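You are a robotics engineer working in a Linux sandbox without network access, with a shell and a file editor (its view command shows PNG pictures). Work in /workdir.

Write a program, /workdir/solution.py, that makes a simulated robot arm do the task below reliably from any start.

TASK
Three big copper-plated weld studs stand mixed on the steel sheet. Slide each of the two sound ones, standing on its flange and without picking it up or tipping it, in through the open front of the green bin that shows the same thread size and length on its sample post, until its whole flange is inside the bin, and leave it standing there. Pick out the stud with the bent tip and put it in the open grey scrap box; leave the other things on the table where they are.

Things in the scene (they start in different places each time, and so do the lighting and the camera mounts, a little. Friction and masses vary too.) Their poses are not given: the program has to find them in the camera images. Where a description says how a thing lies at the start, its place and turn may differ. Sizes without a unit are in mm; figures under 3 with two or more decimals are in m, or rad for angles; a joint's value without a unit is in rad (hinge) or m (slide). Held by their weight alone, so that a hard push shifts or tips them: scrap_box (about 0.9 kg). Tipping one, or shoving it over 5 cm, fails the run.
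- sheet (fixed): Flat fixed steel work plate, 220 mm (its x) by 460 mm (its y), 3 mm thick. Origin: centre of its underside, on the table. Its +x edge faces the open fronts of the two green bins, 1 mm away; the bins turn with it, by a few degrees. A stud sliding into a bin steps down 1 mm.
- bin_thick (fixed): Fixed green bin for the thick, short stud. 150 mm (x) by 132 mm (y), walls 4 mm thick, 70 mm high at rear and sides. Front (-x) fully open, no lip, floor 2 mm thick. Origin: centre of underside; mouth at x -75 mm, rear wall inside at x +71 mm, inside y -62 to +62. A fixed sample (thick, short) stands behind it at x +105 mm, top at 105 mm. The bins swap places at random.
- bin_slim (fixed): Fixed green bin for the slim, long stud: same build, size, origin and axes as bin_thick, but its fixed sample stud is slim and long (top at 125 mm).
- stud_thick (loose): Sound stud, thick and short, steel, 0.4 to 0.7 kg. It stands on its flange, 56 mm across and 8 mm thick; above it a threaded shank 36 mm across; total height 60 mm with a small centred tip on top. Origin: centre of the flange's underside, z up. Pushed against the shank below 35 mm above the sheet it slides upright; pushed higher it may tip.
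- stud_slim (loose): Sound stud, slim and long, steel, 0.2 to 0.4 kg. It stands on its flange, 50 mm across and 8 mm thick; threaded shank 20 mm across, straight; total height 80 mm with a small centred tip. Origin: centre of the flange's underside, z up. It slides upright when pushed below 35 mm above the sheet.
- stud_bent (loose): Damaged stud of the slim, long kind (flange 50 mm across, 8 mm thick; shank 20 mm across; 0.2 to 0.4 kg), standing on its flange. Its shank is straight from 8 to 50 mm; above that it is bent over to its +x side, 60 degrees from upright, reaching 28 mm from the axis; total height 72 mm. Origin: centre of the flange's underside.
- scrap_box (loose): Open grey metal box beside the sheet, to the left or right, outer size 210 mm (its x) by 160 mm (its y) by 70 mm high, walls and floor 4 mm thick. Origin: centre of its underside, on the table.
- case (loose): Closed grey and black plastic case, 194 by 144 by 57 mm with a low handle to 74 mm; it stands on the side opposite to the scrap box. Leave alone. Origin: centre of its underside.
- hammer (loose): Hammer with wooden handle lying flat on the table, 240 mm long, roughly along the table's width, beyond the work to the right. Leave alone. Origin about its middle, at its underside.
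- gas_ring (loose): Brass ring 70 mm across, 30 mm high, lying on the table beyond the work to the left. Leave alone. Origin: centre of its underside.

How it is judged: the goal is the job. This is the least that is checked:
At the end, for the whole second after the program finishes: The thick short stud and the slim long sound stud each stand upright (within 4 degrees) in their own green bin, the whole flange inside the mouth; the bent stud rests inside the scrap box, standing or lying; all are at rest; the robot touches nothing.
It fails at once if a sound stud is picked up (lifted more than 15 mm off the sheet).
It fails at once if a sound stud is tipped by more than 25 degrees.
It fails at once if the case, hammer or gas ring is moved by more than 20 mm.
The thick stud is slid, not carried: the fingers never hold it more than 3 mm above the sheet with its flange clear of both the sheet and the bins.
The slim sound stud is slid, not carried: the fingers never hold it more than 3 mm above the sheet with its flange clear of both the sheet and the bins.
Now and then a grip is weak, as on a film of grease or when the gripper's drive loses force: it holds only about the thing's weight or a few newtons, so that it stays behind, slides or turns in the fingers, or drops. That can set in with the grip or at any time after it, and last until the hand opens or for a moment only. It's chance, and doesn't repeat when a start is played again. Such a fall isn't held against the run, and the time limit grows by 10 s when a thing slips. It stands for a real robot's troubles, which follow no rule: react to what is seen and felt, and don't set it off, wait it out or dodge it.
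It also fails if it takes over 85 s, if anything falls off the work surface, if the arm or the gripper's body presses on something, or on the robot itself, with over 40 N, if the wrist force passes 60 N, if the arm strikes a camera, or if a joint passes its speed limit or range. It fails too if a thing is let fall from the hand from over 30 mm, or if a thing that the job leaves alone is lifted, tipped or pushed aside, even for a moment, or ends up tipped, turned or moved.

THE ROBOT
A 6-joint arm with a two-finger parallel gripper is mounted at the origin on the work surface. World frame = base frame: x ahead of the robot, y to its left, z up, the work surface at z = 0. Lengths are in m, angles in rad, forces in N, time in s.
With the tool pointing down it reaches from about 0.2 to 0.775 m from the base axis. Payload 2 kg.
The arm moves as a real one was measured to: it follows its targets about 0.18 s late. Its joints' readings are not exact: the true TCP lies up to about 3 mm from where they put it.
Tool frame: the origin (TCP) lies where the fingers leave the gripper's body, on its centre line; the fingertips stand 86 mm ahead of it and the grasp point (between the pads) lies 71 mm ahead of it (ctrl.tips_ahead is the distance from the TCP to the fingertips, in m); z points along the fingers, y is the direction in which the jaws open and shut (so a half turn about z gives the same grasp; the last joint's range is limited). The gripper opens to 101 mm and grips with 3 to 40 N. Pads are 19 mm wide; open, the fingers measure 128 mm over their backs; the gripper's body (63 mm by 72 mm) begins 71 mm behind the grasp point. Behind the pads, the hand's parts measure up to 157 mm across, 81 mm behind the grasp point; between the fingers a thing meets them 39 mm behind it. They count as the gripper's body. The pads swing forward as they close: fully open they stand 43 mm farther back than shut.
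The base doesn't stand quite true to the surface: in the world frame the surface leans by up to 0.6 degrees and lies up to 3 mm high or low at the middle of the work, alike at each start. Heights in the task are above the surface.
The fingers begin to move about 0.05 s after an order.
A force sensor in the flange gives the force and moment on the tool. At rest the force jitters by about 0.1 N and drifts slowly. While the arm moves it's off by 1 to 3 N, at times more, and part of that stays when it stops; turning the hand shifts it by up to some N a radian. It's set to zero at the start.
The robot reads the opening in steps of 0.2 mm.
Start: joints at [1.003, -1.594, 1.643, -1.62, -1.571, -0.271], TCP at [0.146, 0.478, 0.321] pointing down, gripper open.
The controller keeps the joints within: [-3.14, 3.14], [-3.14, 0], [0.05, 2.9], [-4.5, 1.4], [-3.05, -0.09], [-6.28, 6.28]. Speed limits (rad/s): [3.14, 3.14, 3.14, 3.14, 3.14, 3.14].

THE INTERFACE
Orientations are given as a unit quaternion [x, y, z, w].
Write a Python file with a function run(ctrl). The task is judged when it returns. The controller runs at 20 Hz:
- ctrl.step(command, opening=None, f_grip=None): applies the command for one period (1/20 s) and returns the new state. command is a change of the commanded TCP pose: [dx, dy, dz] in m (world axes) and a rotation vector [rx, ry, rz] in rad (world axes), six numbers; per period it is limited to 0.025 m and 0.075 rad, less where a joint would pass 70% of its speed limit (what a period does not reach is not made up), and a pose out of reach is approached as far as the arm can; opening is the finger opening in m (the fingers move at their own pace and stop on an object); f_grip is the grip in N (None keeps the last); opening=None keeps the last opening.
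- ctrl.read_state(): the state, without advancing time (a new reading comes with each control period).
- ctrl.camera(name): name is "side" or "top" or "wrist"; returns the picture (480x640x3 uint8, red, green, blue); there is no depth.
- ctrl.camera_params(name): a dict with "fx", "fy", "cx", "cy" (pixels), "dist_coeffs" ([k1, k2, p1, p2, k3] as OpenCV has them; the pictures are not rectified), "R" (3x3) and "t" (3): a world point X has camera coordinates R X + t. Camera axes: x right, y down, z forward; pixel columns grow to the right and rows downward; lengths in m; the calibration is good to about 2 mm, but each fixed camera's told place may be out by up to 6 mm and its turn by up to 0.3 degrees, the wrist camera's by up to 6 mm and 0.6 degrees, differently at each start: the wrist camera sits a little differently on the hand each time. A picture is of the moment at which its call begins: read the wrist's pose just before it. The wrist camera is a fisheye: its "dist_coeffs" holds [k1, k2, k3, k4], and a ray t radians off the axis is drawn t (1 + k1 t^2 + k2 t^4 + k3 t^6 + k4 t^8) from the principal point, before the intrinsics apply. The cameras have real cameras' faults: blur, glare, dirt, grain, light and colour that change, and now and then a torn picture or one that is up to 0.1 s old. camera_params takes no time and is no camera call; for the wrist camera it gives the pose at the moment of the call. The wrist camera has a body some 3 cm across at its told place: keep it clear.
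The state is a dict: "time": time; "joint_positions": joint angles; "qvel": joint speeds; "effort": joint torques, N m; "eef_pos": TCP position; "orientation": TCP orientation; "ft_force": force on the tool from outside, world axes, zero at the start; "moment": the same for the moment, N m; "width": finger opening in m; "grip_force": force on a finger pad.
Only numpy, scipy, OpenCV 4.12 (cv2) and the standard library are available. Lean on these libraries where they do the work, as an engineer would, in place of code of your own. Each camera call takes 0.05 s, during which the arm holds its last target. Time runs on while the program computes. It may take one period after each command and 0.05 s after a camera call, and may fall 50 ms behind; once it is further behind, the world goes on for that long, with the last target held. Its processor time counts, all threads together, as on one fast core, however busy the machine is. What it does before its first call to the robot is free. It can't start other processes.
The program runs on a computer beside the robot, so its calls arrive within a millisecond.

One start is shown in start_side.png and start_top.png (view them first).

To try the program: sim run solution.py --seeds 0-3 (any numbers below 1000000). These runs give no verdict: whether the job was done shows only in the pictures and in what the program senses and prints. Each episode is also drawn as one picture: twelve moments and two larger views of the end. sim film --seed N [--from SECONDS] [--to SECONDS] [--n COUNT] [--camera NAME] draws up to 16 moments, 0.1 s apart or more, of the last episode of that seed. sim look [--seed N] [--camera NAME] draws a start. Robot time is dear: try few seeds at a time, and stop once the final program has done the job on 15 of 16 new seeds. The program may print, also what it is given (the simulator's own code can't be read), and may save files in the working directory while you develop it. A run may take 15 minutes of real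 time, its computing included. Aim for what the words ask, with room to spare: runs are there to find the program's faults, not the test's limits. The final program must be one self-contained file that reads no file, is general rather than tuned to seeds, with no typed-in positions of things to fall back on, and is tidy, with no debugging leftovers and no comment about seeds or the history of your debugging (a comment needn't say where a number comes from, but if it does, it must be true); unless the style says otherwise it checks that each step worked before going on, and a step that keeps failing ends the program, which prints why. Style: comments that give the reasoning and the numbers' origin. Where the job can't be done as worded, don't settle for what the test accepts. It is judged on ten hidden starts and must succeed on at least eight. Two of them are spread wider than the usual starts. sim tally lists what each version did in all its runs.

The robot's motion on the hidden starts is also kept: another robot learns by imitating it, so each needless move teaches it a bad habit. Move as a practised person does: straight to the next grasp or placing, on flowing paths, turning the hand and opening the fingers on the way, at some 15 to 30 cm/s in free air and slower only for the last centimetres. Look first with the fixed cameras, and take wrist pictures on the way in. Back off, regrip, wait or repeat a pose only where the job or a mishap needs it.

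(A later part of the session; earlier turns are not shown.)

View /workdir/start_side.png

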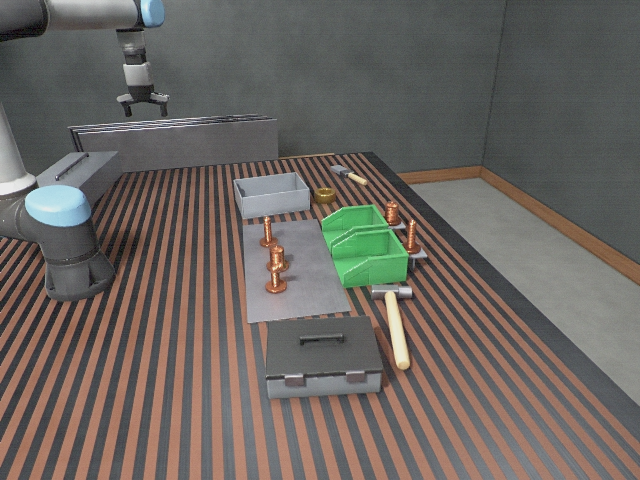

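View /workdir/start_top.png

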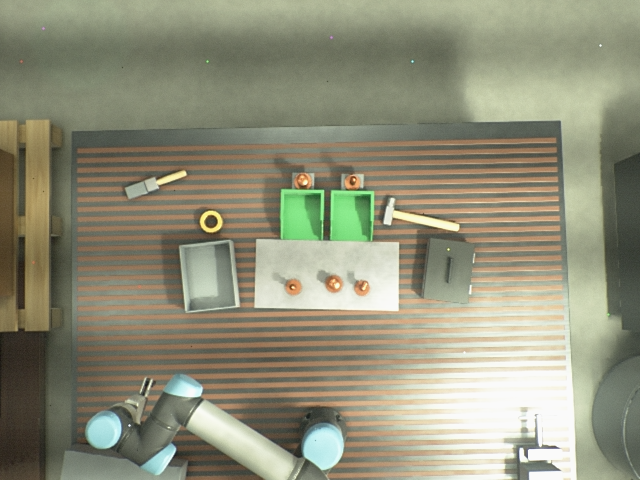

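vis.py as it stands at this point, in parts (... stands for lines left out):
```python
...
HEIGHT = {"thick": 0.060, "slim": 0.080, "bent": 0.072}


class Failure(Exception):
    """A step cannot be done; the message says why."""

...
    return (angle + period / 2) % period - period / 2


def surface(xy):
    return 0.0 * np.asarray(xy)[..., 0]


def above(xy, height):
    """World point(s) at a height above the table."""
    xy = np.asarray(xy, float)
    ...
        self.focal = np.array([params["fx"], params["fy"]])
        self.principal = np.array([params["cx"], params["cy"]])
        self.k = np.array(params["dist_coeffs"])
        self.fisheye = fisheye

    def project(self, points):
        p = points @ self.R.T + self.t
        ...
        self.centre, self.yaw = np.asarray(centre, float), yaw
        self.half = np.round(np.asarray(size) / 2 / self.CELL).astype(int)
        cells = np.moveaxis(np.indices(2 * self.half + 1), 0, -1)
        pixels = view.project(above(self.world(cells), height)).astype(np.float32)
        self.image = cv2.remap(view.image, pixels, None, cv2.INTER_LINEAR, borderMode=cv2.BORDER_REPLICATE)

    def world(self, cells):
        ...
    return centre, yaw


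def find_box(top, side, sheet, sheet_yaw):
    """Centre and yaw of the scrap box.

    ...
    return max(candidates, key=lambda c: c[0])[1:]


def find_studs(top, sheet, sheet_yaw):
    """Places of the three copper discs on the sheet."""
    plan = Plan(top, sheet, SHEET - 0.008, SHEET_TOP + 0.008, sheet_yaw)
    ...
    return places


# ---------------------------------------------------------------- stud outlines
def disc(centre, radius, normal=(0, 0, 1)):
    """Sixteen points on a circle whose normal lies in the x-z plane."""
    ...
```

```bash
cd /workdir; python3 - <<'E'
s=open('vis.py').read()
head='''"""Sort three weld studs: the bent one into the scrap box, the two sound ones slid into their bins.

The fixed cameras give the layout. On each approach the wrist camera refines the stud's place and
settles which slim stud is bent, and which way. The bent stud goes first, which frees the sheet. A
sound stud is then held lightly by its shank, at unchanged height, and slid along a curve into its
bin with one finger behind it, so that the slide does not depend on the grip's friction.
"""
import itertools
from collections import deque

import cv2
import numpy as np
from scipy import ndimage
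from scipy.optimize import minimize
from scipy.spatial.transform import Rotation

cv2.setNumThreads(1)

# Sizes in m, from the task's description.
SHEET, SHEET_TOP = np.array([0.220, 0.460]), 0.003
BIN_LENGTH, BIN_INSIDE, BIN_WALL, BIN_FLOOR = 0.150, 0.124, 0.004, 0.002
MOUTH = SHEET[0] / 2 + 0.001                        # the bins' open fronts, along the sheet's x
SAMPLE_BEHIND_MOUTH, SAMPLE_BASE = 0.180, 0.045
BOX, BOX_HEIGHT, BOX_FLOOR = np.array([0.210, 0.160]), 0.070, 0.004
FLANGE = {"thick": 0.056, "slim": 0.050, "bent": 0.050}
SHANK = {"thick": 0.036, "slim": 0.020, "bent": 0.020}
HEIGHT = {"thick": 0.060, "slim": 0.080, "bent": 0.072}
TIPS_AHEAD = 0.0862                                 # from the TCP to the shut fingertips

# TCP height over a standing stud's base. A thing between the fingers meets the hand 32 mm ahead of
# the TCP, so the slim and the bent stud keep 3 and 5 mm from it. The pads then reach down to 20 mm
# on the thick stud and 30 mm on the slim one: below the 35 mm up to which they slide upright.
GRASP_HEIGHT = {"thick": 0.102, "slim": 0.115, "bent": 0.109}
GRASP_HEIGHT_LYING = TIPS_AHEAD + 0.003
TRAVEL_HEIGHT = 0.195       # TCP; the open fingertips then pass some 30 mm over the tallest stud
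JAW_MARGIN = 0.024          # opening beyond the shank's width
SLIDE_GRIP = 8.0            # N; light, so that the pads slip before they press the flange down hard
CARRY_GRIP = 15.0           # N; several times the bent stud's weight of 2 to 4 N
FAST, NEAR, SLIDE, TOUCH = 0.27, 0.15, 0.15, 0.05   # m/s: free air, near things, sliding, touching down
TURN_RATE = 1.05            # rad/s; the limit is 1.5, less the periods spent on pictures
ATTEMPTS = 4


'''
body=s[s.index('class Failure'):s.index('# ---------------------------------------------------------------- stud outlines')]
body=body.replace('''def surface(xy):
    return 0.0 * np.asarray(xy)[..., 0]
''','''def surface(xy):
    """The table's height in the robot's frame: a plane fitted to 16 fingertip touches (within 0.1 mm).
    The base's lean belongs to the installation and is the same at each start."""
    return 0.0010 + (np.asarray(xy) - (0.47, 0.0)) @ (-0.0013, 0.0044)
''')
body=body.replace('''        self.fisheye = fisheye
''','''        self.fisheye = fisheye
''')
a=body.index('def find_box'); b=body.index('def find_studs')
body=body[:a]+'''def plainness(plan):
    """0 where the table's stripes are hidden, -1 where they show, in between where glare leaves it open."""
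    tint = cv2.GaussianBlur(copperness(plan.image), (0, 0), sigmaX=2, sigmaY=1)
    stripes = cv2.blur(np.abs(tint - cv2.blur(tint, (1, 11))), (1, 5))
    glare = blur(plan.image.min(2), 2) > 225
    return -np.maximum(np.minimum(stripes / np.percentile(stripes, 60), 1), 0.6 * glare).astype(np.float32)


def find_box(top, side, sheet, sheet_yaw):
    """Centre and yaw of the scrap box.

    The box and the case each hide the table's stripes on one side of the sheet. The box has a thin
    bright rim, the case a thin dark handle in its middle; both cameras vote on which is which.
    """
    candidates = []
    for hand in (1, -1):
        near = sheet + turn(sheet_yaw) @ (0, hand * (SHEET[1] / 2 + 0.22))
        plans = [Plan(view, near, (0.50, 0.44), BOX_HEIGHT) for view in (top, side)]
        plain = plainness(plans[0]) + 0.5 * plainness(plans[1])
        _, centre, yaw = find_rectangle(plans[0], plain, BOX - 0.006, range(-36, 37, 4), rate_filled)
        vote = 0
        for view in (top, side):
            plan = Plan(view, centre, BOX + 0.05, BOX_HEIGHT, yaw)
            grey = log_blue(plan)
            vote += find_rectangle(plan, grey, BOX - 0.004, range(-6, 7, 2), rate_bright_rim)[0]
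            thin_dark = cv2.blur(cv2.morphologyEx(grey, cv2.MORPH_BLACKHAT, np.ones((1, 9), np.uint8)), (1, 21))
            row, column = plan.half
            vote -= 0.5 * np.tanh(thin_dark[row - 8:row + 9, column - 14:column + 15].max() / 0.2)
        candidates.append((vote, centre, yaw))
    return max(candidates, key=lambda candidate: candidate[0])[1:]


'''+body[b:]
rest='''# ---------------------------------------------------------------- the studs' outlines
def disc(centre, radius, normal=(0, 0, 1)):
    """Sixteen points on a circle whose normal lies in the x-z plane."""
    across = np.array([np.cross((0, 1, 0), normal), (0, 1, 0)])
    return np.asarray(centre) + radius * unit(np.arange(16) * np.pi / 8) @ across


def stud_parts(kind):
    """A standing stud as convex parts, each the hull of two circles: an array (part, 32, 3)."""
    def upright(radius, low, high, top_radius=None):
        return np.vstack([disc((0, 0, low), radius), disc((0, 0, high), top_radius or radius)])

    radius = SHANK[kind] / 2
    parts = [upright(FLANGE[kind] / 2, 0, 0.008)]
    if kind == "bent":
        # 26.6 mm of shank at 60 degrees gives the stated reach of 28 mm and height of 72 mm.
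        knee, along = np.array([0, 0, 0.050]), np.array([np.sin(np.pi / 3), 0, np.cos(np.pi / 3)])
        parts += [upright(radius, 0.008, 0.053),
                  np.vstack([disc(knee, radius, along), disc(knee + 0.0266 * along, radius, along)])]
    else:
        shoulder = HEIGHT[kind] - 0.006
        parts += [upright(radius, 0.008, shoulder), upright(radius, shoulder, HEIGHT[kind], 0.003)]
    return np.array(parts)


def fallen_parts(side):
    """The bent stud at rest on one of its sides, its shank along x, the point to grip over the origin."""
    points = stud_parts("bent").reshape(-1, 3)
    centre_of_mass = np.array([0.0026, 0, 0.0247])      # of the three cylinders

    def pose(angles):
        return Rotation.from_euler("zy", angles)

    rest = minimize(lambda angles: -pose(angles).apply(points - centre_of_mass)[:, 2].min(),
                    (side * np.pi / 2, 1.8), method="Nelder-Mead").x
    points = pose(rest).apply(points - (0, 0, 0.032))   # gripped there, the pads clear flange and knee
    return (points - (0, 0, points[:, 2].min())).reshape(3, -1, 3)


def all_round(parts):
    return [Rotation.from_euler("z", yaw).apply(parts.reshape(-1, 3)).reshape(parts.shape) for yaw in YAWS]


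# Every outline a stud can show. A bent one's yaw is also the hand's: the bend passes beside the pads.
YAWS = np.radians(np.arange(0, 360, 15))
SHAPES = np.array([stud_parts("thick"), stud_parts("slim")] + all_round(stud_parts("bent"))
                  + all_round(fallen_parts(1)) + all_round(fallen_parts(-1)))
THICK, SLIM, BENT, FALLEN = 0, 1, 2, 2 + len(YAWS)      # where each kind begins in SHAPES


def fill(canvas, polygons, value):
    for polygon in polygons:
        cv2.fillConvexPoly(canvas, cv2.convexHull(np.round(16 * polygon).astype(np.int32)), value, shift=4)
    return canvas


class Patch:
    """The part of a picture round a stud, at 1.5 mm a cell, as evidence: +1 copper, -1 not, 0 unknown.

    An outline's score is the evidence it covers, in areas of a slim stud's flange.
    """
    CELL, SIZE = 0.0015, 112
    UNIT = np.pi * (FLANGE["slim"] / 2 / CELL) ** 2

    def __init__(self, view, base, hidden=(), plain=None):
        """hidden: convex parts (world) that may cover the stud; plain: those that show no stripes."""
        self.view, self.base = view, base
        middle = base + (0, 0, 0.03)
        self.zoom = 1 / (view.pixels_per_metre(middle) * self.CELL)
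        self.corner = view.project(middle) - self.SIZE / 2 / self.zoom
        M = np.column_stack([np.eye(2) * self.zoom, -self.corner * self.zoom])
        image = blur(cv2.warpAffine(view.image, M, (self.SIZE, self.SIZE), borderMode=cv2.BORDER_REPLICATE), 0.7)
        frame = (np.array([(0, 0), (639, 0), (639, 479), (0, 479)]) - self.corner) * self.zoom
        self.known = self.covered([frame]) & ~self.covered(self.cells(part) for part in hidden)
        self.evidence = np.zeros((self.SIZE, self.SIZE), np.float32)
        if self.known.sum() < 2000:
            return
        # Closing fills the highlights, which are white.
        copper = cv2.morphologyEx(copperness(image), cv2.MORPH_CLOSE, np.ones((3, 3), np.uint8))
        # A stud fills some 1000 cells; the 400th most coppery one gives its colour in this light.
        values = np.sort(copper[self.known])
        ground = values[(len(values) - 1000) // 2]
        span = np.clip(values[-400] - ground, 0.05, 0.3)
        evidence = np.clip((copper - ground - 0.45 * span) / (0.25 * span), -1, 1)
        # Copper colour says little in front of the brown stripes, and black has no colour at all.
        if plain is not None:
            evidence[(evidence > 0) & ~self.covered(self.cells(part) for part in plain)] *= 0.4
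        evidence = np.where(evidence < 0, evidence * np.clip(image.sum(2) / 8 - 0.5, 0, 1), evidence)
        self.evidence = (evidence * self.known).astype(np.float32)

    def cells(self, points):
        return (self.view.project(points) - self.corner) * self.zoom

    def covered(self, polygons):
        return fill(np.zeros((self.SIZE, self.SIZE), np.uint8), polygons, 1) > 0

    def template(self, outline):
        """An outline's window and each cell's share in it, from a drawing three times as large."""
        low = np.clip(np.floor(outline.min((0, 1))).astype(int) - 1, 0, self.SIZE - 2)
        high = np.clip(np.ceil(outline.max((0, 1))).astype(int) + 1, low + 1, self.SIZE)
        fine = fill(np.zeros(3 * (high - low)[::-1], np.uint8), 3 * (outline - low) + 1, 255)
        share = cv2.resize(fine, None, fx=1 / 3, fy=1 / 3, interpolation=cv2.INTER_AREA)
        return np.s_[low[1]:high[1], low[0]:high[0]], share.astype(np.float32) / (255 * self.UNIT)

    def scores(self, shapes, xy):
        outlines = self.cells(np.append(xy, self.base[2]) + shapes)
        return np.array([np.vdot(self.evidence[window], share) for window, share in map(self.template, outlines)])

    def score_map(self, shape, reach):
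        """The score of one outline at every shift of up to reach (m), in cells."""
        margin = int(np.ceil(reach / self.CELL))
        (rows, columns), share = self.template(self.cells(self.base + shape))
        padded = np.pad(self.evidence, margin)
        return cv2.matchTemplate(padded[rows.start:rows.stop + 2 * margin, columns.start:columns.stop + 2 * margin],
                                 share, cv2.TM_CCORR)

    def locate(self, shape, reach):
        """Best score of one outline within reach, and the place (x, y) where it has it."""
        score_map = self.score_map(shape, reach)
        score, cell = peak(score_map)
        axes = self.cells(self.base + [(0, 0, 0.008), (0.01, 0, 0.008), (0, 0.01, 0.008)])
        return score, self.base[:2] + np.linalg.solve((axes[1:] - axes[0]).T / 0.01, cell[::-1] - len(score_map) // 2)


# ---------------------------------------------------------------- the wrist camera
def box_corners(xs, ys, zs):
    return np.array(list(itertools.product(xs, ys, zs)), float)


def tips_ahead(width):
    """From the TCP to the fingertips at an opening. Links of 55 mm that start 3.3 degrees off the
    axis give the stated swing of 43 mm at 101 mm."""
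    start = np.radians(3.3)
    return TIPS_AHEAD - 0.055 * (np.cos(start) - np.sqrt(1 - (np.sin(start) + width / 0.110) ** 2))


def in_world(state, points):
    return state["eef_pos"] + Rotation.from_quat(state["orientation"]).apply(points)


def hand_parts(state):
    """Convex parts that cover the hand as the wrist camera sees it, with about 2 mm to spare."""
    half, tip = state["width"] / 2, tips_ahead(state["width"])
    parts = [box_corners((-0.036, 0.036), (-0.04, 0.04), (-0.04, 0.004))]
    for side in (np.array([1, 1, 1]), np.array([1, -1, 1])):
        finger = box_corners((-0.011, 0.011), (half - 0.001, half + 0.015), (tip - 0.035, tip + 0.001))
        knuckle = box_corners((-0.012, 0.018), (half + 0.001, half + 0.033), (tip - 0.04, tip - 0.027))
        root = box_corners((-0.012, 0.018), (0.002, 0.035), (0.0,))
        parts += [finger * side, np.vstack([knuckle, root]) * side]
    return [in_world(state, part) for part in parts]


class WristCamera:
    """Takes wrist pictures and corrects the camera's told place by where the fingertips appear.

    The told place may be 6 mm out, too much for pads 19 mm wide. A stud about to be gripped lies on
    nearly the same line of sight as the fingertips, so moving the camera until they fit is enough.
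    """
    SEARCH = 24     # px; 6 mm and 0.6 degrees come to 19 px at the fingertips

    def __init__(self, ctrl):
        self.ctrl = ctrl
        self.offsets = []
        self.last_width = None

    def take(self):
        state, params = self.ctrl.read_state(), self.ctrl.camera_params("wrist")
        view = View(self.ctrl.camera("wrist"), params, fisheye=True)
        steady = self.last_width is not None and abs(state["width"] - self.last_width) < 0.0005
        self.last_width = state["width"]
        if steady and len(self.offsets) < 24:
            self.measure_fingers(view, state)
        if self.offsets:
            view.t[:2] += np.median(self.offsets, axis=0)
        return view, state

    def measure_fingers(self, view, state):
        # The finger's outline as it shows in wrist pictures: 1 mm inside the nominal pad and tip.
        half, tip = state["width"] / 2 + 0.001, tips_ahead(state["width"]) - 0.001
        for side in (1, -1):
            finger = in_world(state, box_corners((-0.0095, 0.0095), side * np.array([half, half + 0.0115]), (tip - 0.03, tip)))
            pixels = view.project(finger)
            end = pixels[pixels[:, 1] < pixels[:, 1].min() + 5].mean(0)
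            left, upper = np.round(end).astype(int) - (26, 12)
            template = blur(fill(np.ones((42, 53), np.float32), [pixels - (left, upper)], 0), 1.2)
            window = view.image[upper - self.SEARCH:upper + 42 + self.SEARCH, left - self.SEARCH:left + 53 + self.SEARCH]
            fit, cell = peak(cv2.matchTemplate(window.max(2), template, cv2.TM_CCOEFF_NORMED))
            if fit > 0.85:      # only against an even, bright ground
                self.offsets.append((cell[::-1] - self.SEARCH) / view.pixels_per_metre(finger[1::2].mean(0)))


# ---------------------------------------------------------------- the scene
class Stud:
    def __init__(self, xy):
        self.mapped = xy                    # where the top camera saw it; None once it has been moved
        self.xy = xy
        self.ground = SHEET_TOP
        self.kind = None
        self.votes = np.zeros(len(SHAPES))  # summed outline scores
        self.votes[FALLEN:] = -np.inf
        self.sightings = deque(maxlen=5)    # their median rides out a stale or torn picture

    @property
    def base(self):
        return above(self.xy, self.ground)

    @property
    def shape(self):
        return {"thick": THICK, "slim": SLIM}.get(self.kind, BENT + int(np.argmax(self.votes[BENT:])))

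    @property
    def parts(self):
        return self.base + SHAPES[self.shape]

    @property
    def yaw(self):
        """The bent stud's yaw, between the drawn ones by the votes' weighted mean."""
        first = self.shape - (self.shape - BENT) % len(YAWS)
        votes = self.votes[first:first + len(YAWS)]
        x, y = np.exp((votes - votes.max()) / 0.03) @ unit(YAWS)
        return np.arctan2(y, x)

    def moved_to(self, xy):
        self.mapped, self.xy = None, np.array(xy)
        self.sightings.clear()


class Scene:
    """Where things are. The top camera's map may be out by some 15 mm as a whole; wrist sightings of
    the studs give that shift."""

    def __init__(self, top, side):
        bins = find_bins(top)
        self.mapped_sheet, self.yaw = find_sheet(top, bins)
        self.shift, self.shifts = np.zeros(2), deque(maxlen=7)
        self.studs = [Stud(xy) for xy in find_studs(top, self.mapped_sheet, self.yaw)]
        self.lanes = self.on_sheet(bins)[:, 1]      # the bins' centre lines, as y of the sheet
        self.tell_studs_apart(top, side)
        self.lane_of = self.read_samples(top, side)
        self.mapped_box, self.box_yaw = find_box(top, side, self.mapped_sheet, self.yaw)

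    def on_sheet(self, xy):
        return (xy - self.mapped_sheet - self.shift) @ turn(self.yaw)

    def from_sheet(self, xy):
        return self.mapped_sheet + self.shift + np.asarray(xy) @ turn(self.yaw).T

    @property
    def box(self):
        return self.mapped_box + self.shift

    def outside_box(self, xy):
        """Distance from the box's outline, negative inside."""
        return (np.abs((xy - self.box) @ turn(self.box_yaw)) - BOX / 2).max(-1)

    def stud(self, kind):
        return next(stud for stud in self.studs if stud.kind == kind)

    def plain_ground(self):
        sheet = rectangle(self.from_sheet((0, 0)), self.yaw, SHEET)
        bins = [rectangle(self.from_sheet((MOUTH + BIN_LENGTH / 2, lane)), self.yaw, np.array([BIN_LENGTH, BIN_INSIDE]))
                for lane in self.lanes]
        return [above(corners, SHEET_TOP) for corners in [sheet, rectangle(self.box, self.box_yaw, BOX)] + bins]

    def tell_studs_apart(self, top, side):
        """First votes on the studs' kinds. Also lines the side camera up with the top one."""
        sheet = [above(rectangle(self.mapped_sheet, self.yaw, SHEET), SHEET_TOP)]
        for stud in self.studs:
            patch = Patch(top, stud.base, plain=sheet)
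            stud.xy = stud.mapped = patch.locate(SHAPES[SLIM], 0.005)[1]
            stud.votes[THICK] = np.subtract(*patch.scores(SHAPES[:BENT], stud.xy))      # its flange is wider
        thick = max(self.studs, key=lambda stud: stud.votes[THICK])
        for stud in self.studs:
            stud.kind = "thick" if stud is thick else "slim"

        patches = [Patch(side, stud.base, plain=sheet) for stud in self.studs]
        score_map = sum(patch.score_map(SHAPES[stud.shape], 0.024) for patch, stud in zip(patches, self.studs))
        side.principal += (peak(score_map)[1][::-1] - len(score_map) // 2) / np.mean([patch.zoom for patch in patches])

        # From the side the studs overlap. Each is scored on what the others leave uncovered: the
        # thick one whole, the other slim one up to the knee, where straight and bent are alike.
        for stud in self.studs:
            hidden = [part for other in self.studs if other is not stud
                      for part in (other.parts if other.kind == "thick" else other.base + SHAPES[BENT, :2])]
            patch = Patch(side, stud.base, hidden, sheet)
            stud.votes[:FALLEN] += patch.scores(SHAPES[:FALLEN], patch.locate(SHAPES[stud.shape], 0.003)[1])
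        self.assign_kinds()

    def assign_kinds(self):
        """There is one stud of each kind: take the assignment with the most votes."""
        thick, slim, bent = max(itertools.permutations(self.studs),
                                key=lambda s: s[0].votes[THICK] + s[1].votes[SLIM] + s[2].votes[BENT:].max())
        thick.kind, slim.kind, bent.kind = "thick", "slim", "bent"

    def read_samples(self, top, side):
        """The lane of each kind's bin, from the outlines of the samples behind them."""
        thickness = np.zeros(2)
        bases = [above(self.from_sheet((MOUTH + SAMPLE_BEHIND_MOUTH, lane)), SAMPLE_BASE) for lane in self.lanes]
        for view, i in itertools.product((top, side), (0, 1)):
            patch = Patch(view, bases[i], bases[1 - i] + SHAPES[SLIM])
            thickness[i] += patch.locate(SHAPES[THICK], 0.006)[0] - patch.locate(SHAPES[SLIM], 0.006)[0]
        return {"thick": self.lanes[np.argmax(thickness)], "slim": self.lanes[np.argmin(thickness)]}

    def patch(self, view, state, stud):
        hidden = hand_parts(state) + [part for other in self.studs if other is not stud for part in other.parts]
        return Patch(view, stud.base, hidden, self.plain_ground())

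    def observe(self, view, state, studs, vote=False):
        """Updates the studs' places, and with vote their kinds, from a wrist picture."""
        for stud in studs:
            offset = view.R @ stud.base + view.t
            if np.any(np.abs(offset[:2]) > offset[2] * np.array([0.72, 0.52])):     # outside the picture
                continue
            patch = self.patch(view, state, stud)
            score, xy = patch.locate(SHAPES[stud.shape], 0.024)
            flange = patch.covered([patch.cells(np.append(xy, stud.base[2]) + SHAPES[stud.shape, 0])])
            if score < 0.4 or patch.known[flange].mean() < 0.75:
                continue
            stud.sightings.append(xy)
            stud.xy = np.median(stud.sightings, axis=0)
            if stud.mapped is not None:
                self.shifts.append(xy - stud.mapped)
                self.shift = np.median(self.shifts, axis=0)
            if vote:
                stud.votes[:FALLEN] += patch.scores(SHAPES[:FALLEN], xy)
        for stud in self.studs:
            if stud.mapped is not None and not stud.sightings:
                stud.xy = stud.mapped + self.shift
        if vote:
            self.assign_kinds()

    def search(self, view, state, stud, near):
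        """Looks for the bent stud, standing or fallen, within 15 cm of a place. True if it is found."""
        plan = Plan(view, near, (0.30, 0.30), 0.02)
        others = [part for other in self.studs if other is not stud for part in other.parts]
        frame = fill(np.full((480, 640), 255, np.uint8), map(view.project, hand_parts(state) + others), 0)
        known = cv2.remap(frame, plan.pixels, None, cv2.INTER_NEAREST) > 0
        # Opening wipes out the stripes, which are narrower than the shank.
        solid = cv2.morphologyEx(copperness(blur(plan.image, 0.7)) * known, cv2.MORPH_OPEN, np.ones((7, 7), np.uint8))
        xy = plan.world(peak(blur(solid, 6))[1])
        for reach in (0.024, 0.006):
            stud.moved_to(xy)
            stud.ground = SHEET_TOP if np.all(np.abs(self.on_sheet(xy)) < SHEET / 2) else 0.0
            patch = self.patch(view, state, stud)
            fits = [patch.locate(shape, reach) for shape in SHAPES[BENT:]]
            score, xy = max(fits, key=lambda fit: fit[0])
        stud.moved_to(xy)
        stud.votes[BENT:] = [fit[0] for fit in fits]
        return score > 0.3

    def in_bin(self, stud):
        """True if the whole flange is well inside the stud's own bin."""
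        x, y = self.on_sheet(stud.xy)
        return x - FLANGE[stud.kind] / 2 > MOUTH + 0.012 and abs(y - self.lane_of[stud.kind]) < BIN_INSIDE / 2


# ---------------------------------------------------------------- paths, in the sheet's frame
def curves(start, end, arrivals):
    """A family of cubic Bezier curves (curve, point, xy) that end with one of the given headings."""
    first = start + (np.array([0.02, 0.06, 0.12, 0.20])[:, None, None] * unit(np.arange(20) * np.pi / 10)).reshape(-1, 2)
    second = end - (np.array([0.03, 0.07, 0.12, 0.18, 0.26])[:, None, None] * unit(np.asarray(arrivals))).reshape(-1, 2)
    t = np.linspace(0, 1, 32)[:, None]
    points = ((1 - t) ** 3 * start + 3 * t * (1 - t) ** 2 * first[:, None, None]
              + 3 * t ** 2 * (1 - t) * second[None, :, None] + t ** 3 * end)
    return points.reshape(-1, len(t), 2)


def distance(a, b):
    return np.hypot(a[..., 0] - b[..., 0], a[..., 1] - b[..., 1])


def wall_distance(points, lanes):
    """Distance to the nearest of the bins' side walls."""
    aside = np.minimum(*(np.abs(np.abs(points[..., 1] - lane) - (BIN_INSIDE + BIN_WALL) / 2) for lane in lanes))
    return np.hypot(np.maximum(MOUTH - points[..., 0], 0), np.maximum(aside - BIN_WALL / 2, 0))


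def cheapest(family, gaps):
    """The curve that is short, gently bent and clear of things: (cost in m, least gap, points).

    gaps is each point's clearance. Under 25 mm it costs, the more the smaller it is.
    """
    steps = np.diff(family, axis=1)
    lengths = np.hypot(steps[..., 0], steps[..., 1])
    bends = wrap(np.diff(np.arctan2(steps[..., 1], steps[..., 0])))
    # A stud may stand close to something at the start; it only must not come closer.
    allowance = np.maximum(0.012 - gaps[:, :1], 0)
    least = (gaps + allowance).min(1)
    cost = (lengths.sum(1) + 0.0008 * (bends ** 2 / (lengths[:, 1:] + 1e-4)).sum(1)
            + 400 * (np.maximum(0.025 - gaps[:, 1:], 0) ** 2 * lengths).sum(1) * 10 + (least < 0.008))
    best = np.argmin(cost)
    return cost[best], least[best], family[best]


def evenly(points, spacing=0.005):
    run = np.append(0, np.cumsum(distance(points[1:], points[:-1])))
    at = np.linspace(0, run[-1], int(run[-1] / spacing) + 2)
    return np.column_stack([np.interp(at, run, coordinate) for coordinate in points.T])


def slide_curve(scene, kind, start, end, other):
    """(cost, points) of the best slide past the other sound stud, which stands at other."""
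    radius = FLANGE[kind] / 2
    into_bin = end[0] > MOUTH
    family = curves(start, end, np.radians([-20, 0, 20]) if into_bin else [np.arctan2(*(end - start)[::-1])])
    x, y = family[..., 0], family[..., 1]
    # The flange may overhang the sheet's edge a little; it leaves the sheet only into its own bin.
    edge = np.minimum(x + SHEET[0] / 2, SHEET[1] / 2 - np.abs(y)) - 0.012
    front = np.where(np.abs(y - scene.lane_of[kind]) < BIN_INSIDE / 2, np.inf, MOUTH - radius - x)
    gaps = np.minimum.reduce([edge, front, wall_distance(family, scene.lanes) - radius,
                              distance(family, other) - (FLANGE["thick"] + FLANGE["slim"]) / 2])
    # The open fingers, one ahead of the stud and one behind, must fit beside the walls at the start.
    heading = family[:, 3] - start
    reach = ((SHANK[kind] + JAW_MARGIN) / 2 + 0.014) * heading / np.linalg.norm(heading, axis=1, keepdims=True)
    fingers = np.minimum(wall_distance(start + reach, scene.lanes), wall_distance(start - reach, scene.lanes))
    gaps[:, 1] = np.minimum(gaps[:, 1], fingers - 0.004)
    cost, _, points = cheapest(family, gaps)
    return cost, points


def plan_slide(scene, pending, hand):
    """The stud to slide next and its path, as rows of x, y and the hand's yaw in the world."""
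    # 65 mm in: the flange ends over 35 mm inside the mouth, the open hand well short of the rear wall.
    goal = {kind: np.array([MOUTH + 0.065, lane]) for kind, lane in scene.lane_of.items()}
    at = {kind: scene.on_sheet(scene.stud(kind).xy) for kind in goal}
    options = []
    for kind, other in itertools.permutations(goal):
        if kind in pending:
            cost, points = slide_curve(scene, kind, at[kind], goal[kind], at[other])
            total = cost + 0.5 * distance(hand, scene.stud(kind).xy)
            if other in pending:
                total += slide_curve(scene, other, at[other], goal[other], goal[kind])[0]
                total += 0.5 * distance(goal[kind], at[other])
            options.append((cost > 1, total, kind, points))
    blocked, _, kind, points = min(options, key=lambda option: option[:2])
    if blocked and len(pending) == 2:
        # Each stands before the other's bin: draw one back, towards its own, to let the other pass.
        other = next(k for k in goal if k != kind)
        cost, points = slide_curve(scene, kind, at[kind], np.array([-0.05, goal[kind][1]]), at[other])
        blocked = cost > 1
    if blocked:
        raise Failure(f"there is no clear way to slide the {kind} stud to its bin")
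    points = scene.from_sheet(evenly(points))
    heading = np.unwrap(np.arctan2(*np.gradient(points, axis=0).T[::-1]))
    # The jaws (the tool's y) follow the heading, smoothed over some 25 mm of path.
    return scene.stud(kind), np.column_stack([points, ndimage.gaussian_filter1d(heading, 5, mode="nearest") + np.pi / 2])


def plan_carry(scene, start):
    """Path of the bent stud to over the box, as rows of x, y and its height over the table.

    It stays low and goes round the sound studs, so that a slip cannot drop it on one of them.
    """
    start, end = scene.on_sheet(start), scene.on_sheet(scene.box)
    sound = [scene.on_sheet(scene.stud(kind).xy) for kind in scene.lane_of]

    def gaps(points):
        bins = np.where(np.abs(points[..., 1] - scene.lanes.mean()) < 0.20, MOUTH - 0.03 - points[..., 0], np.inf)
        return np.minimum.reduce([bins] + [distance(points, xy) - 0.055 for xy in sound])

    family = curves(start, end, np.arctan2(*(end - start)[::-1]) + np.radians([-30, 0, 30]))
    points = evenly(cheapest(family, gaps(family))[2])
    world = scene.from_sheet(points)
    # 15 mm over the rim, from 55 mm before the wall on; the same over whatever cannot be passed.
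    high = (scene.outside_box(world) < 0.055) | (gaps(points) < 0)
    climb = ndimage.distance_transform_edt(~high, sampling=0.005)
    return np.column_stack([world, np.maximum(BOX_HEIGHT + 0.020 - 0.7 * climb, 0.025)])


# ---------------------------------------------------------------- motion
class Arm:
    """Moves the downward-pointing hand; poses are (x, y, z, yaw of the tool's x).

    A lead point runs through the waypoints at steady speed and the command is its average over the
    last half second. That rounds the corners, ramps the speed, and lets a waypoint move on the way.
    """
    TICK = 0.025                    # half a control period
    SMOOTHING = np.hanning(22)[1:-1] / np.hanning(22).sum()

    def __init__(self, ctrl):
        self.ctrl, self.camera = ctrl, WristCamera(ctrl)
        self.state = ctrl.read_state()
        x_axis = Rotation.from_quat(self.state["orientation"]).apply((1, 0, 0))
        self.command = np.append(self.state["eef_pos"], np.arctan2(x_axis[1], x_axis[0]))
        self.trail = deque(maxlen=len(self.SMOOTHING))
        self.rest_at(self.command)
        self.opening = self.grip = None
        self.periods = 0

    def rest_at(self, pose):
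        self.lead = np.array(pose)
        self.trail.extend([self.lead] * self.trail.maxlen)

    @property
    def position(self):
        return self.state["eef_pos"]

    def nearest_yaw(self, yaw):
        """A half turn gives the same grasp: the equivalent that needs the least turning."""
        return self.lead[3] + wrap(yaw - self.lead[3], np.pi)

    def advance(self, route):
        """Moves the lead point on by one tick, dropping the waypoints it reaches."""
        time = self.TICK
        while route and time > 0:
            target, speed = route[0]
            step = (target() if callable(target) else target) - self.lead
            needed = max(np.linalg.norm(step[:3]) / speed, abs(step[3]) / TURN_RATE, 1e-9)
            self.lead = self.lead + step * min(time / needed, 1)
            if needed <= time:
                route.popleft()
            time -= needed
        self.trail.append(self.lead)

    def period(self, route=(), on_picture=None):
        # Every third command is followed by a picture, which takes a period of its own. The commands
        # before and after it each make up half of that, which keeps the speed even.
        phase = self.periods % 3 if on_picture else None
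        for _ in range(3 if phase in (0, 2) else 2):
            self.advance(route)
        step = self.SMOOTHING @ np.array(self.trail) - self.command
        step /= max(np.linalg.norm(step[:3]) / 0.024, abs(step[3]) / 0.074, 1)
        self.state = self.ctrl.step([*step[:3], 0, 0, step[3]], opening=self.opening, f_grip=self.grip)
        self.command = self.command + step
        self.periods += 1
        if phase == 2:
            on_picture(*self.camera.take())

    def move(self, waypoints, arrive=True, on_picture=None, stop=None):
        """Runs through (pose, speed) waypoints; a pose may be a function that gives its latest value.

        Without arrive it returns while the hand is still on its way, and the next move flows on from
        this one. Returns False, with the hand halted, if stop() became true.
        """
        route, last = deque(waypoints), waypoints[-1]
        overtime = 0
        while route or (arrive and not self.arrived() and overtime < 30):
            overtime += not route
            self.period(route or deque([last]), on_picture)
            if stop and stop():
                self.rest_at(np.append(self.position, self.command[3]))
                return False
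        return True

    def arrived(self):
        return np.linalg.norm(self.position - self.lead[:3]) < 0.001 and abs(self.command[3] - self.lead[3]) < 0.01

    def wait(self, seconds, until=None):
        for _ in range(round(seconds / 0.05)):
            self.period()
            if until and until():
                break

    def pushed(self, limit):
        """A test for the force having changed by more than limit (N) from now."""
        start = self.state["ft_force"].copy()
        return lambda: np.linalg.norm(self.state["ft_force"] - start) > limit

    def holds(self, kind):
        return abs(self.state["width"] - SHANK[kind]) < 0.006

    def close(self, kind, force):
        """Closes the fingers; true if they stop at the width of that kind's shank."""
        self.opening, self.grip = 0.0, force
        widths = deque([np.inf] * 3, maxlen=3)

        def stopped():
            widths.append(self.state["width"])
            return widths[0] - widths[-1] < 0.0005 and self.state["width"] < SHANK[kind] + JAW_MARGIN - 0.003

        self.wait(1.5, stopped)
        return self.holds(kind)

    def release(self, kind):
        self.opening = SHANK[kind] + JAW_MARGIN
        self.wait(1.0, lambda: self.state["width"] > self.opening - 0.012)

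    def rise(self, height=TRAVEL_HEIGHT, **options):
        self.move([(np.append(above(self.lead[:2], height), self.lead[3]), FAST)], **options)


# ---------------------------------------------------------------- the job
def reach_for(arm, scene, kind, yaw, vote=False):
    """Brings the open fingers round the stud of a kind, steered by wrist pictures. True if they got there.

    yaw() gives the hand's yaw. With vote the pictures also decide which stud is of that kind.
    """
    def pose(height):
        return np.append(scene.stud(kind).base + (0, 0, height), arm.nearest_yaw(yaw()))

    def grasp_height():
        return GRASP_HEIGHT[kind] if scene.stud(kind).shape < FALLEN else GRASP_HEIGHT_LYING

    def follow(view, state):
        scene.observe(view, state, [scene.stud(kind)])

    def survey(view, state):
        scene.observe(view, state, scene.studs, vote=True)

    arm.opening = SHANK[kind] + JAW_MARGIN
    scene.stud(kind).sightings.clear()
    if vote:
        # The hand trails the lead point by 0.4 s. Coming in from higher up gives the camera that
        # long to see the stud from close by before its kind and bend are taken as settled.
        arm.move([(lambda: pose(TRAVEL_HEIGHT + 0.055), FAST), (lambda: pose(TRAVEL_HEIGHT - 0.01), NEAR)], False, survey)
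    else:
        arm.move([(lambda: pose(TRAVEL_HEIGHT), FAST)], False, follow)
    down = [(lambda: pose(grasp_height() + 0.012), NEAR), (lambda: pose(grasp_height()), 1.5 * TOUCH)]
    return arm.move(down, on_picture=follow, stop=arm.pushed(12)) and len(scene.stud(kind).sightings) > 0


def find_again(arm, scene, stud, near):
    """Finds the bent stud after a slip, from above the place where it was lost."""
    arm.opening = SHANK["bent"] + JAW_MARGIN
    arm.rise(arrive=False)
    for offset in (0.0, 0.11, -0.11):   # the hand hides what lies over 9 cm behind the fingers
        xy = near + offset * unit(arm.lead[3])
        arm.move([(np.append(above(xy, 0.29), arm.lead[3]), FAST)])
        if scene.search(*arm.camera.take(), stud, xy):
            return
    raise Failure("the bent stud slipped and cannot be found again")


def carry_to_box(arm, scene, stud):
    """Carries the gripped stud into the box and sets it down. False if it slipped out on the way."""
    def lost():
        return arm.state["width"] < SHANK["bent"] / 2

    hang, yaw = arm.lead[2] - stud.base[2], arm.lead[3]     # from the stud's underside up to the TCP
    path = plan_carry(scene, arm.lead[:2])
    route = [(np.append(above(point[:2], point[2] + hang), yaw), FAST if i else NEAR) for i, point in enumerate(path)]
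    if not arm.move(route, arrive=False, stop=lost):
        return False
    touched = arm.pushed(9)
    down = [(np.append(above(path[-1, :2], BOX_FLOOR + hang + gap), yaw), speed) for gap, speed in ((0.015, NEAR), (0, TOUCH))]
    arm.move(down, stop=lambda: lost() or touched())
    # A stud that has slid down in the fingers touches early, but by no more than its gripped length.
    if not lost() and arm.position[2] - down[-1][0][2] > 0.045:
        raise Failure("the bent stud met something where the scrap box should be open")
    return not lost()


def scrap_bent_stud(arm, scene):
    for attempt in range(ATTEMPTS):
        there = reach_for(arm, scene, "bent", lambda: scene.stud("bent").yaw, vote=attempt == 0)
        stud = scene.stud("bent")
        carried = there and arm.close("bent", CARRY_GRIP) and carry_to_box(arm, scene, stud)
        last_held = arm.position[:2].copy()
        stud.moved_to(last_held)
        arm.release("bent")
        if not carried:
            print("the bent stud was missed or slipped; looking for it")
            find_again(arm, scene, stud, last_held)
        if scene.outside_box(stud.xy) < -0.01:
            if carried:
                arm.rise(arrive=False)
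            return
    raise Failure(f"the bent stud is not in the scrap box after {ATTEMPTS} attempts")


def slide(arm, scene, stud, path):
    """Slides the gripped stud along a path, level with the sheet. False if it was lost or met something."""
    fade = np.linspace(1, 0, len(path))[:, None]
    points = path[:, :2] + fade * (arm.lead[:2] - path[0, :2])      # begins where the stud really is
    yaws = path[:, 2] + arm.lead[3] - path[0, 2]
    # Once the whole flange is past the sheet's edge, the hand follows the step down into the bin.
    past = scene.on_sheet(points)[:, 0] - MOUTH - FLANGE[stud.kind] / 2
    ground = np.interp(past, (0, 0.012), (SHEET_TOP, BIN_FLOOR))
    poses = np.column_stack([above(points, ground + GRASP_HEIGHT[stud.kind]), yaws])
    route = [(pose, SLIDE if i < len(poses) - 4 else 1.5 * TOUCH) for i, pose in enumerate(poses)]
    jammed = arm.pushed(25)
    return arm.move(route, stop=lambda: jammed() or arm.state["width"] < SHANK[stud.kind] - 0.006)


def bin_sound_studs(arm, scene):
    pending, attempts = ["thick", "slim"], {"thick": 0, "slim": 0}
    while pending:
        stud, path = plan_slide(scene, pending, arm.lead[:2])
        attempts[stud.kind] += 1
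        if attempts[stud.kind] > ATTEMPTS:
            raise Failure(f"the {stud.kind} stud is not in its bin after {ATTEMPTS} attempts")
        if reach_for(arm, scene, stud.kind, lambda: path[0, 2]) and arm.close(stud.kind, SLIDE_GRIP):
            slide(arm, scene, stud, path)
            stud.moved_to(arm.position[:2])
        arm.release(stud.kind)
        # Pictures on the way up show whether it stands where the hand left it.
        stud.sightings.clear()
        arm.rise(arrive=False, on_picture=lambda view, state: scene.observe(view, state, [stud]))
        if not stud.sightings:
            arm.rise(on_picture=lambda view, state: scene.observe(view, state, [stud]))
        if not stud.sightings:
            raise Failure(f"the {stud.kind} stud is not standing where the hand left it")
        if scene.in_bin(stud):
            pending.remove(stud.kind)


def look(ctrl, name):
    """A fixed camera's view: the median of three pictures rids it of grain and of a torn one."""
    a, b, c = (ctrl.camera(name) for _ in range(3))
    return View(np.maximum(np.minimum(a, b), np.minimum(np.maximum(a, b), c)), ctrl.camera_params(name))


def run(ctrl):
    arm = Arm(ctrl)
    try:
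        scene = Scene(look(ctrl, "top"), look(ctrl, "side"))
        scrap_bent_stud(arm, scene)
        bin_sound_studs(arm, scene)
    except Failure as failure:
        print("stopped:", failure)
        return
    arm.rise()
    print("done: the bent stud is in the scrap box and both sound studs stand in their bins")
'''
body=body.replace('''        pixels = view.project(above(self.world(cells), height)).astype(np.float32)
        self.image = cv2.remap(view.image, pixels,''','''        self.pixels = view.project(above(self.world(cells), height)).astype(np.float32)
        self.image = cv2.remap(view.image, self.pixels,''')
open('solution.py','w').write(head+body+rest)
E
cat > t5.py <<'E'
import pickle,glob,time,re,sys
from solution import *
class C:
    def read_state(s): return s.w[2]
    def camera_params(s,n): return s.w[1]
    def camera(s,n): return s.w[0]
def show(p,st):
    e=cv2.cvtColor((p.evidence*100+128).astype('u1'),cv2.COLOR_GRAY2BGR)
    m=p.covered(p.cells(st.parts)).astype('u1'); e[cv2.morphologyEx(m,cv2.MORPH_GRADIENT,np.ones((2,2)))>0]=(0,0,255); return e
def desc(sc): return [(s.kind,round(float(s.votes[BENT:].max()-s.votes[SLIM]),2),round(float(s.votes[THICK]-s.votes[1:].max()),2)) for s in sc.studs],int(np.degrees(sc.stud('bent').yaw))
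if __name__=='__main__':
  L=[];M=[]
  for f in sorted(glob.glob('d/s*.pkl'),key=lambda f:int(re.findall(r'\d+',f)[0])):
    d=pickle.load(open(f,'rb')); t0=time.process_time()
    sc=Scene(*[View(np.median(d[n][0][:3],0),d[n][1]) for n in('top','side')])
    print(f,round(time.process_time()-t0,2),sc.box.round(3),np.round(np.degrees(sc.box_yaw)),{k:round(float(v),3) for k,v in sc.lane_of.items()},desc(sc))
    c=C();cam=WristCamera(c);row=[];T=[]
    for i,c.w in enumerate(d['w']):
        t0=time.process_time();v,s=cam.take(); sc.observe(v,s,sc.studs,True);T.append(time.process_time()-t0)
        if i in(1,2,3,4,8): row+=[show(sc.patch(v,s,st),st) for st in sc.studs]
    print('     ',round(max(T),3),desc(sc),'shift',(sc.shift*1e3).round(1),len(cam.offsets),(np.median(cam.offsets,0)*1e3).round(1),(np.std(cam.offsets,0)*1e3).round(1))
    L.append(np.hstack(row))
    g=(np.sqrt(v.image/np.percentile(v.image,98)).clip(0,1)*255).astype('u1')
    for p in hand_parts(s): cv2.polylines(g,[cv2.convexHull(v.project(p).astype('i4'))],True,(255,255,0))
    M.append(g[...,::-1])
  cv2.imwrite('a.png',np.vstack(L)); cv2.imwrite('b.png',np.hstack(M[3:6]))
  for f in sorted(glob.glob('d/e_*')):
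    d=pickle.load(open(f,'rb'));c=C();cam=WristCamera(c)
    for c.w in d['w']: cam.take()
    r=[]
    for c.w in d['w']:
        v,s=cam.take(); xy=s['eef_pos'][:2].copy()
        for it in range(2):
            pa=Patch(v,above(xy,.003),hand_parts(s)); fits=[pa.locate(sh,.02) for sh in SHAPES[:FALLEN]]; k=np.argmax([x[0] for x in fits]); xy=fits[k][1]
        r.append(xy)
    r=np.array(r);true=(r[:2].mean(0)+r[4:].mean(0))/2
    print(f,k,round(fits[k][0],2),[((Rotation.from_quat(w[2]['orientation']).inv().apply(np.r_[q-true,0]))[:2]*1e3).round(1).tolist() for w,q in zip(d['w'][::2],r[::2])])
  print([ (np.round(SHAPES[i][1][16:].mean(0)*1e3),np.round(SHAPES[i][1][:16].mean(0)*1e3),np.round(SHAPES[i][2][16:].mean(0)*1e3)) for i in (FALLEN,FALLEN+24)])
E
python3 t5.py
```

View /workdir/a.png

View /workdir/b.png

```text
d/s1.pkl 0.28 [ 0.497 -0.45 ] 8.0 {'thick': -0.094, 'slim': 0.079} ([('thick', 0.17, 0.19), ('bent', 0.19, -0.56), ('slim', -0.01, -0.58)], 151)
      0.029 ([('thick', 0.23, 1.28), ('bent', 0.19, -0.56), ('slim', -0.5, -2.62)], 151) shift [ 2.1 -7.8] 9 [-2.6  2. ] [0.4 0.3]
d/s3.pkl 0.31 [0.432 0.391] 0.0 {'thick': -0.091, 'slim': 0.08} ([('thick', 0.2, 0.02), ('slim', 0.0, -0.45), ('bent', 0.15, -0.43)], -44)
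      0.028 ([('thick', 0.2, 0.02), ('slim', -0.59, -2.61), ('bent', 0.21, -2.1)], -45) shift [0.4 9.1] 11 [1.1 0.1] [0.4 0.3]
d/s5.pkl 0.28 [ 0.443 -0.279] -8.0 {'thick': 0.08, 'slim': -0.07} ([('slim', 0.01, -0.51), ('thick', 0.16, 0.04), ('bent', 0.02, -0.59)], 78)
      0.028 ([('slim', -0.09, -1.33), ('thick', 0.36, 1.64), ('bent', 0.56, -1.85)], -101) shift [-0.7  1.3] 11 [ 3.  -5.4] [0.4 0.1]
d/s7.pkl 0.26 [ 0.465 -0.293] 0.0 {'thick': -0.084, 'slim': 0.09} ([('thick', 0.05, 0.16), ('slim', 0.0, -0.57), ('bent', 0.15, -0.46)], 6)
      0.033 ([('thick', 0.14, 1.07), ('slim', -0.15, -1.7), ('bent', 0.23, -2.51)], -29) shift [-2.8  4.2] 8 [-0.6  0.2] [0.3 0.3]
d/s9.pkl 0.27 [ 0.47  -0.426] -4.0 {'thick': 0.09, 'slim': -0.084} ([('slim', -0.03, -0.57), ('bent', 0.15, -0.56), ('thick', 0.15, 0.07)], -90)
      0.028 ([('slim', -0.03, -0.57), ('bent', 0.16, -1.42), ('thick', -0.07, 1.46)], -96) shift [-7.6  1.8] 6 [ 4.3 -0.4] [0.3 1.5]
d/s11.pkl 0.26 [ 0.493 -0.482] -8.0 {'thick': 0.091, 'slim': -0.08} ([('slim', 0.04, -0.25), ('bent', 0.2, -0.55), ('thick', 0.13, 0.18)], -8)
      0.019 ([('slim', -0.46, -2.46), ('bent', 0.2, -0.55), ('thick', 0.13, 0.18)], -8) shift [ 8.1 -1.2] 14 [3.5 3.7] [0.9 0.1]
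d/s13.pkl 0.27 [0.444 0.475] 0.0 {'thick': -0.072, 'slim': 0.094} ([('bent', 0.16, -0.55), ('thick', 0.17, 0.16), ('slim', -0.0, -0.64)], -167)
      0.029 ([('bent', 0.61, -1.42), ('thick', 0.09, 0.46), ('slim', -0.33, -2.5)], 156) shift [-9.5 -4.6] 8 [5.4 0.6] [0.4 0.2]
d/s15.pkl 0.27 [ 0.421 -0.259] 4.0 {'thick': 0.078, 'slim': -0.067} ([('thick', 0.14, 0.14), ('slim', -0.0, -0.55), ('bent', 0.13, -0.47)], -96)
      0.029 ([('thick', 0.03, 0.35), ('slim', -0.0, -0.86), ('bent', 0.19, -2.31)], -90) shift [ 0.1 -0.6] 10 [-4.6  0.4] [0.4 0.3]
d/s17.pkl 0.26 [0.462 0.384] 4.0 {'thick': 0.078, 'slim': -0.093} ([('thick', 0.08, 0.18), ('slim', 0.0, -0.28), ('bent', 0.01, -0.45)], 61)
      0.029 ([('thick', 0.08, 0.18), ('slim', -0.11, -0.78), ('bent', 0.98, -3.18)], 123) shift [ 9.5 -2.4] 7 [ 1.8 -2.6] [0.5 0.2]
d/s19.pkl 0.26 [0.437 0.386] 0.0 {'thick': 0.086, 'slim': -0.072} ([('thick', 0.18, 0.24), ('bent', 0.17, -0.57), ('slim', -0.01, -0.62)], 144)
      0.025 ([('thick', -0.25, 0.96), ('bent', 0.73, -2.78), ('slim', -0.01, -0.62)], 134) shift [-4.7 -4.4] 11 [-2.1  0.6] [0.5 0.3]
d/e_44426.pkl 24 0.83 [[0.7, 0.3], [1.4, 0.9], [0.7, 0.3]]
d/e_45184.pkl 0 1.16 [[0.7, -0.5], [0.8, -0.6], [0.6, -0.6]]
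d/e_47856.pkl 0 0.92 [[1.5, -0.7], [1.0, 1.0], [1.5, 0.4]]
d/e_51067.pkl 1 0.79 [[1.0, 0.1], [0.8, 0.7], [1.1, 0.1]]
[(array([20., -0.,  9.]), array([-23.,  -0.,  23.]), array([31., 23., 10.])), (array([20.,  0.,  9.]), array([-23.,   0.,  23.]), array([ 31., -23.,  10.]))]
```

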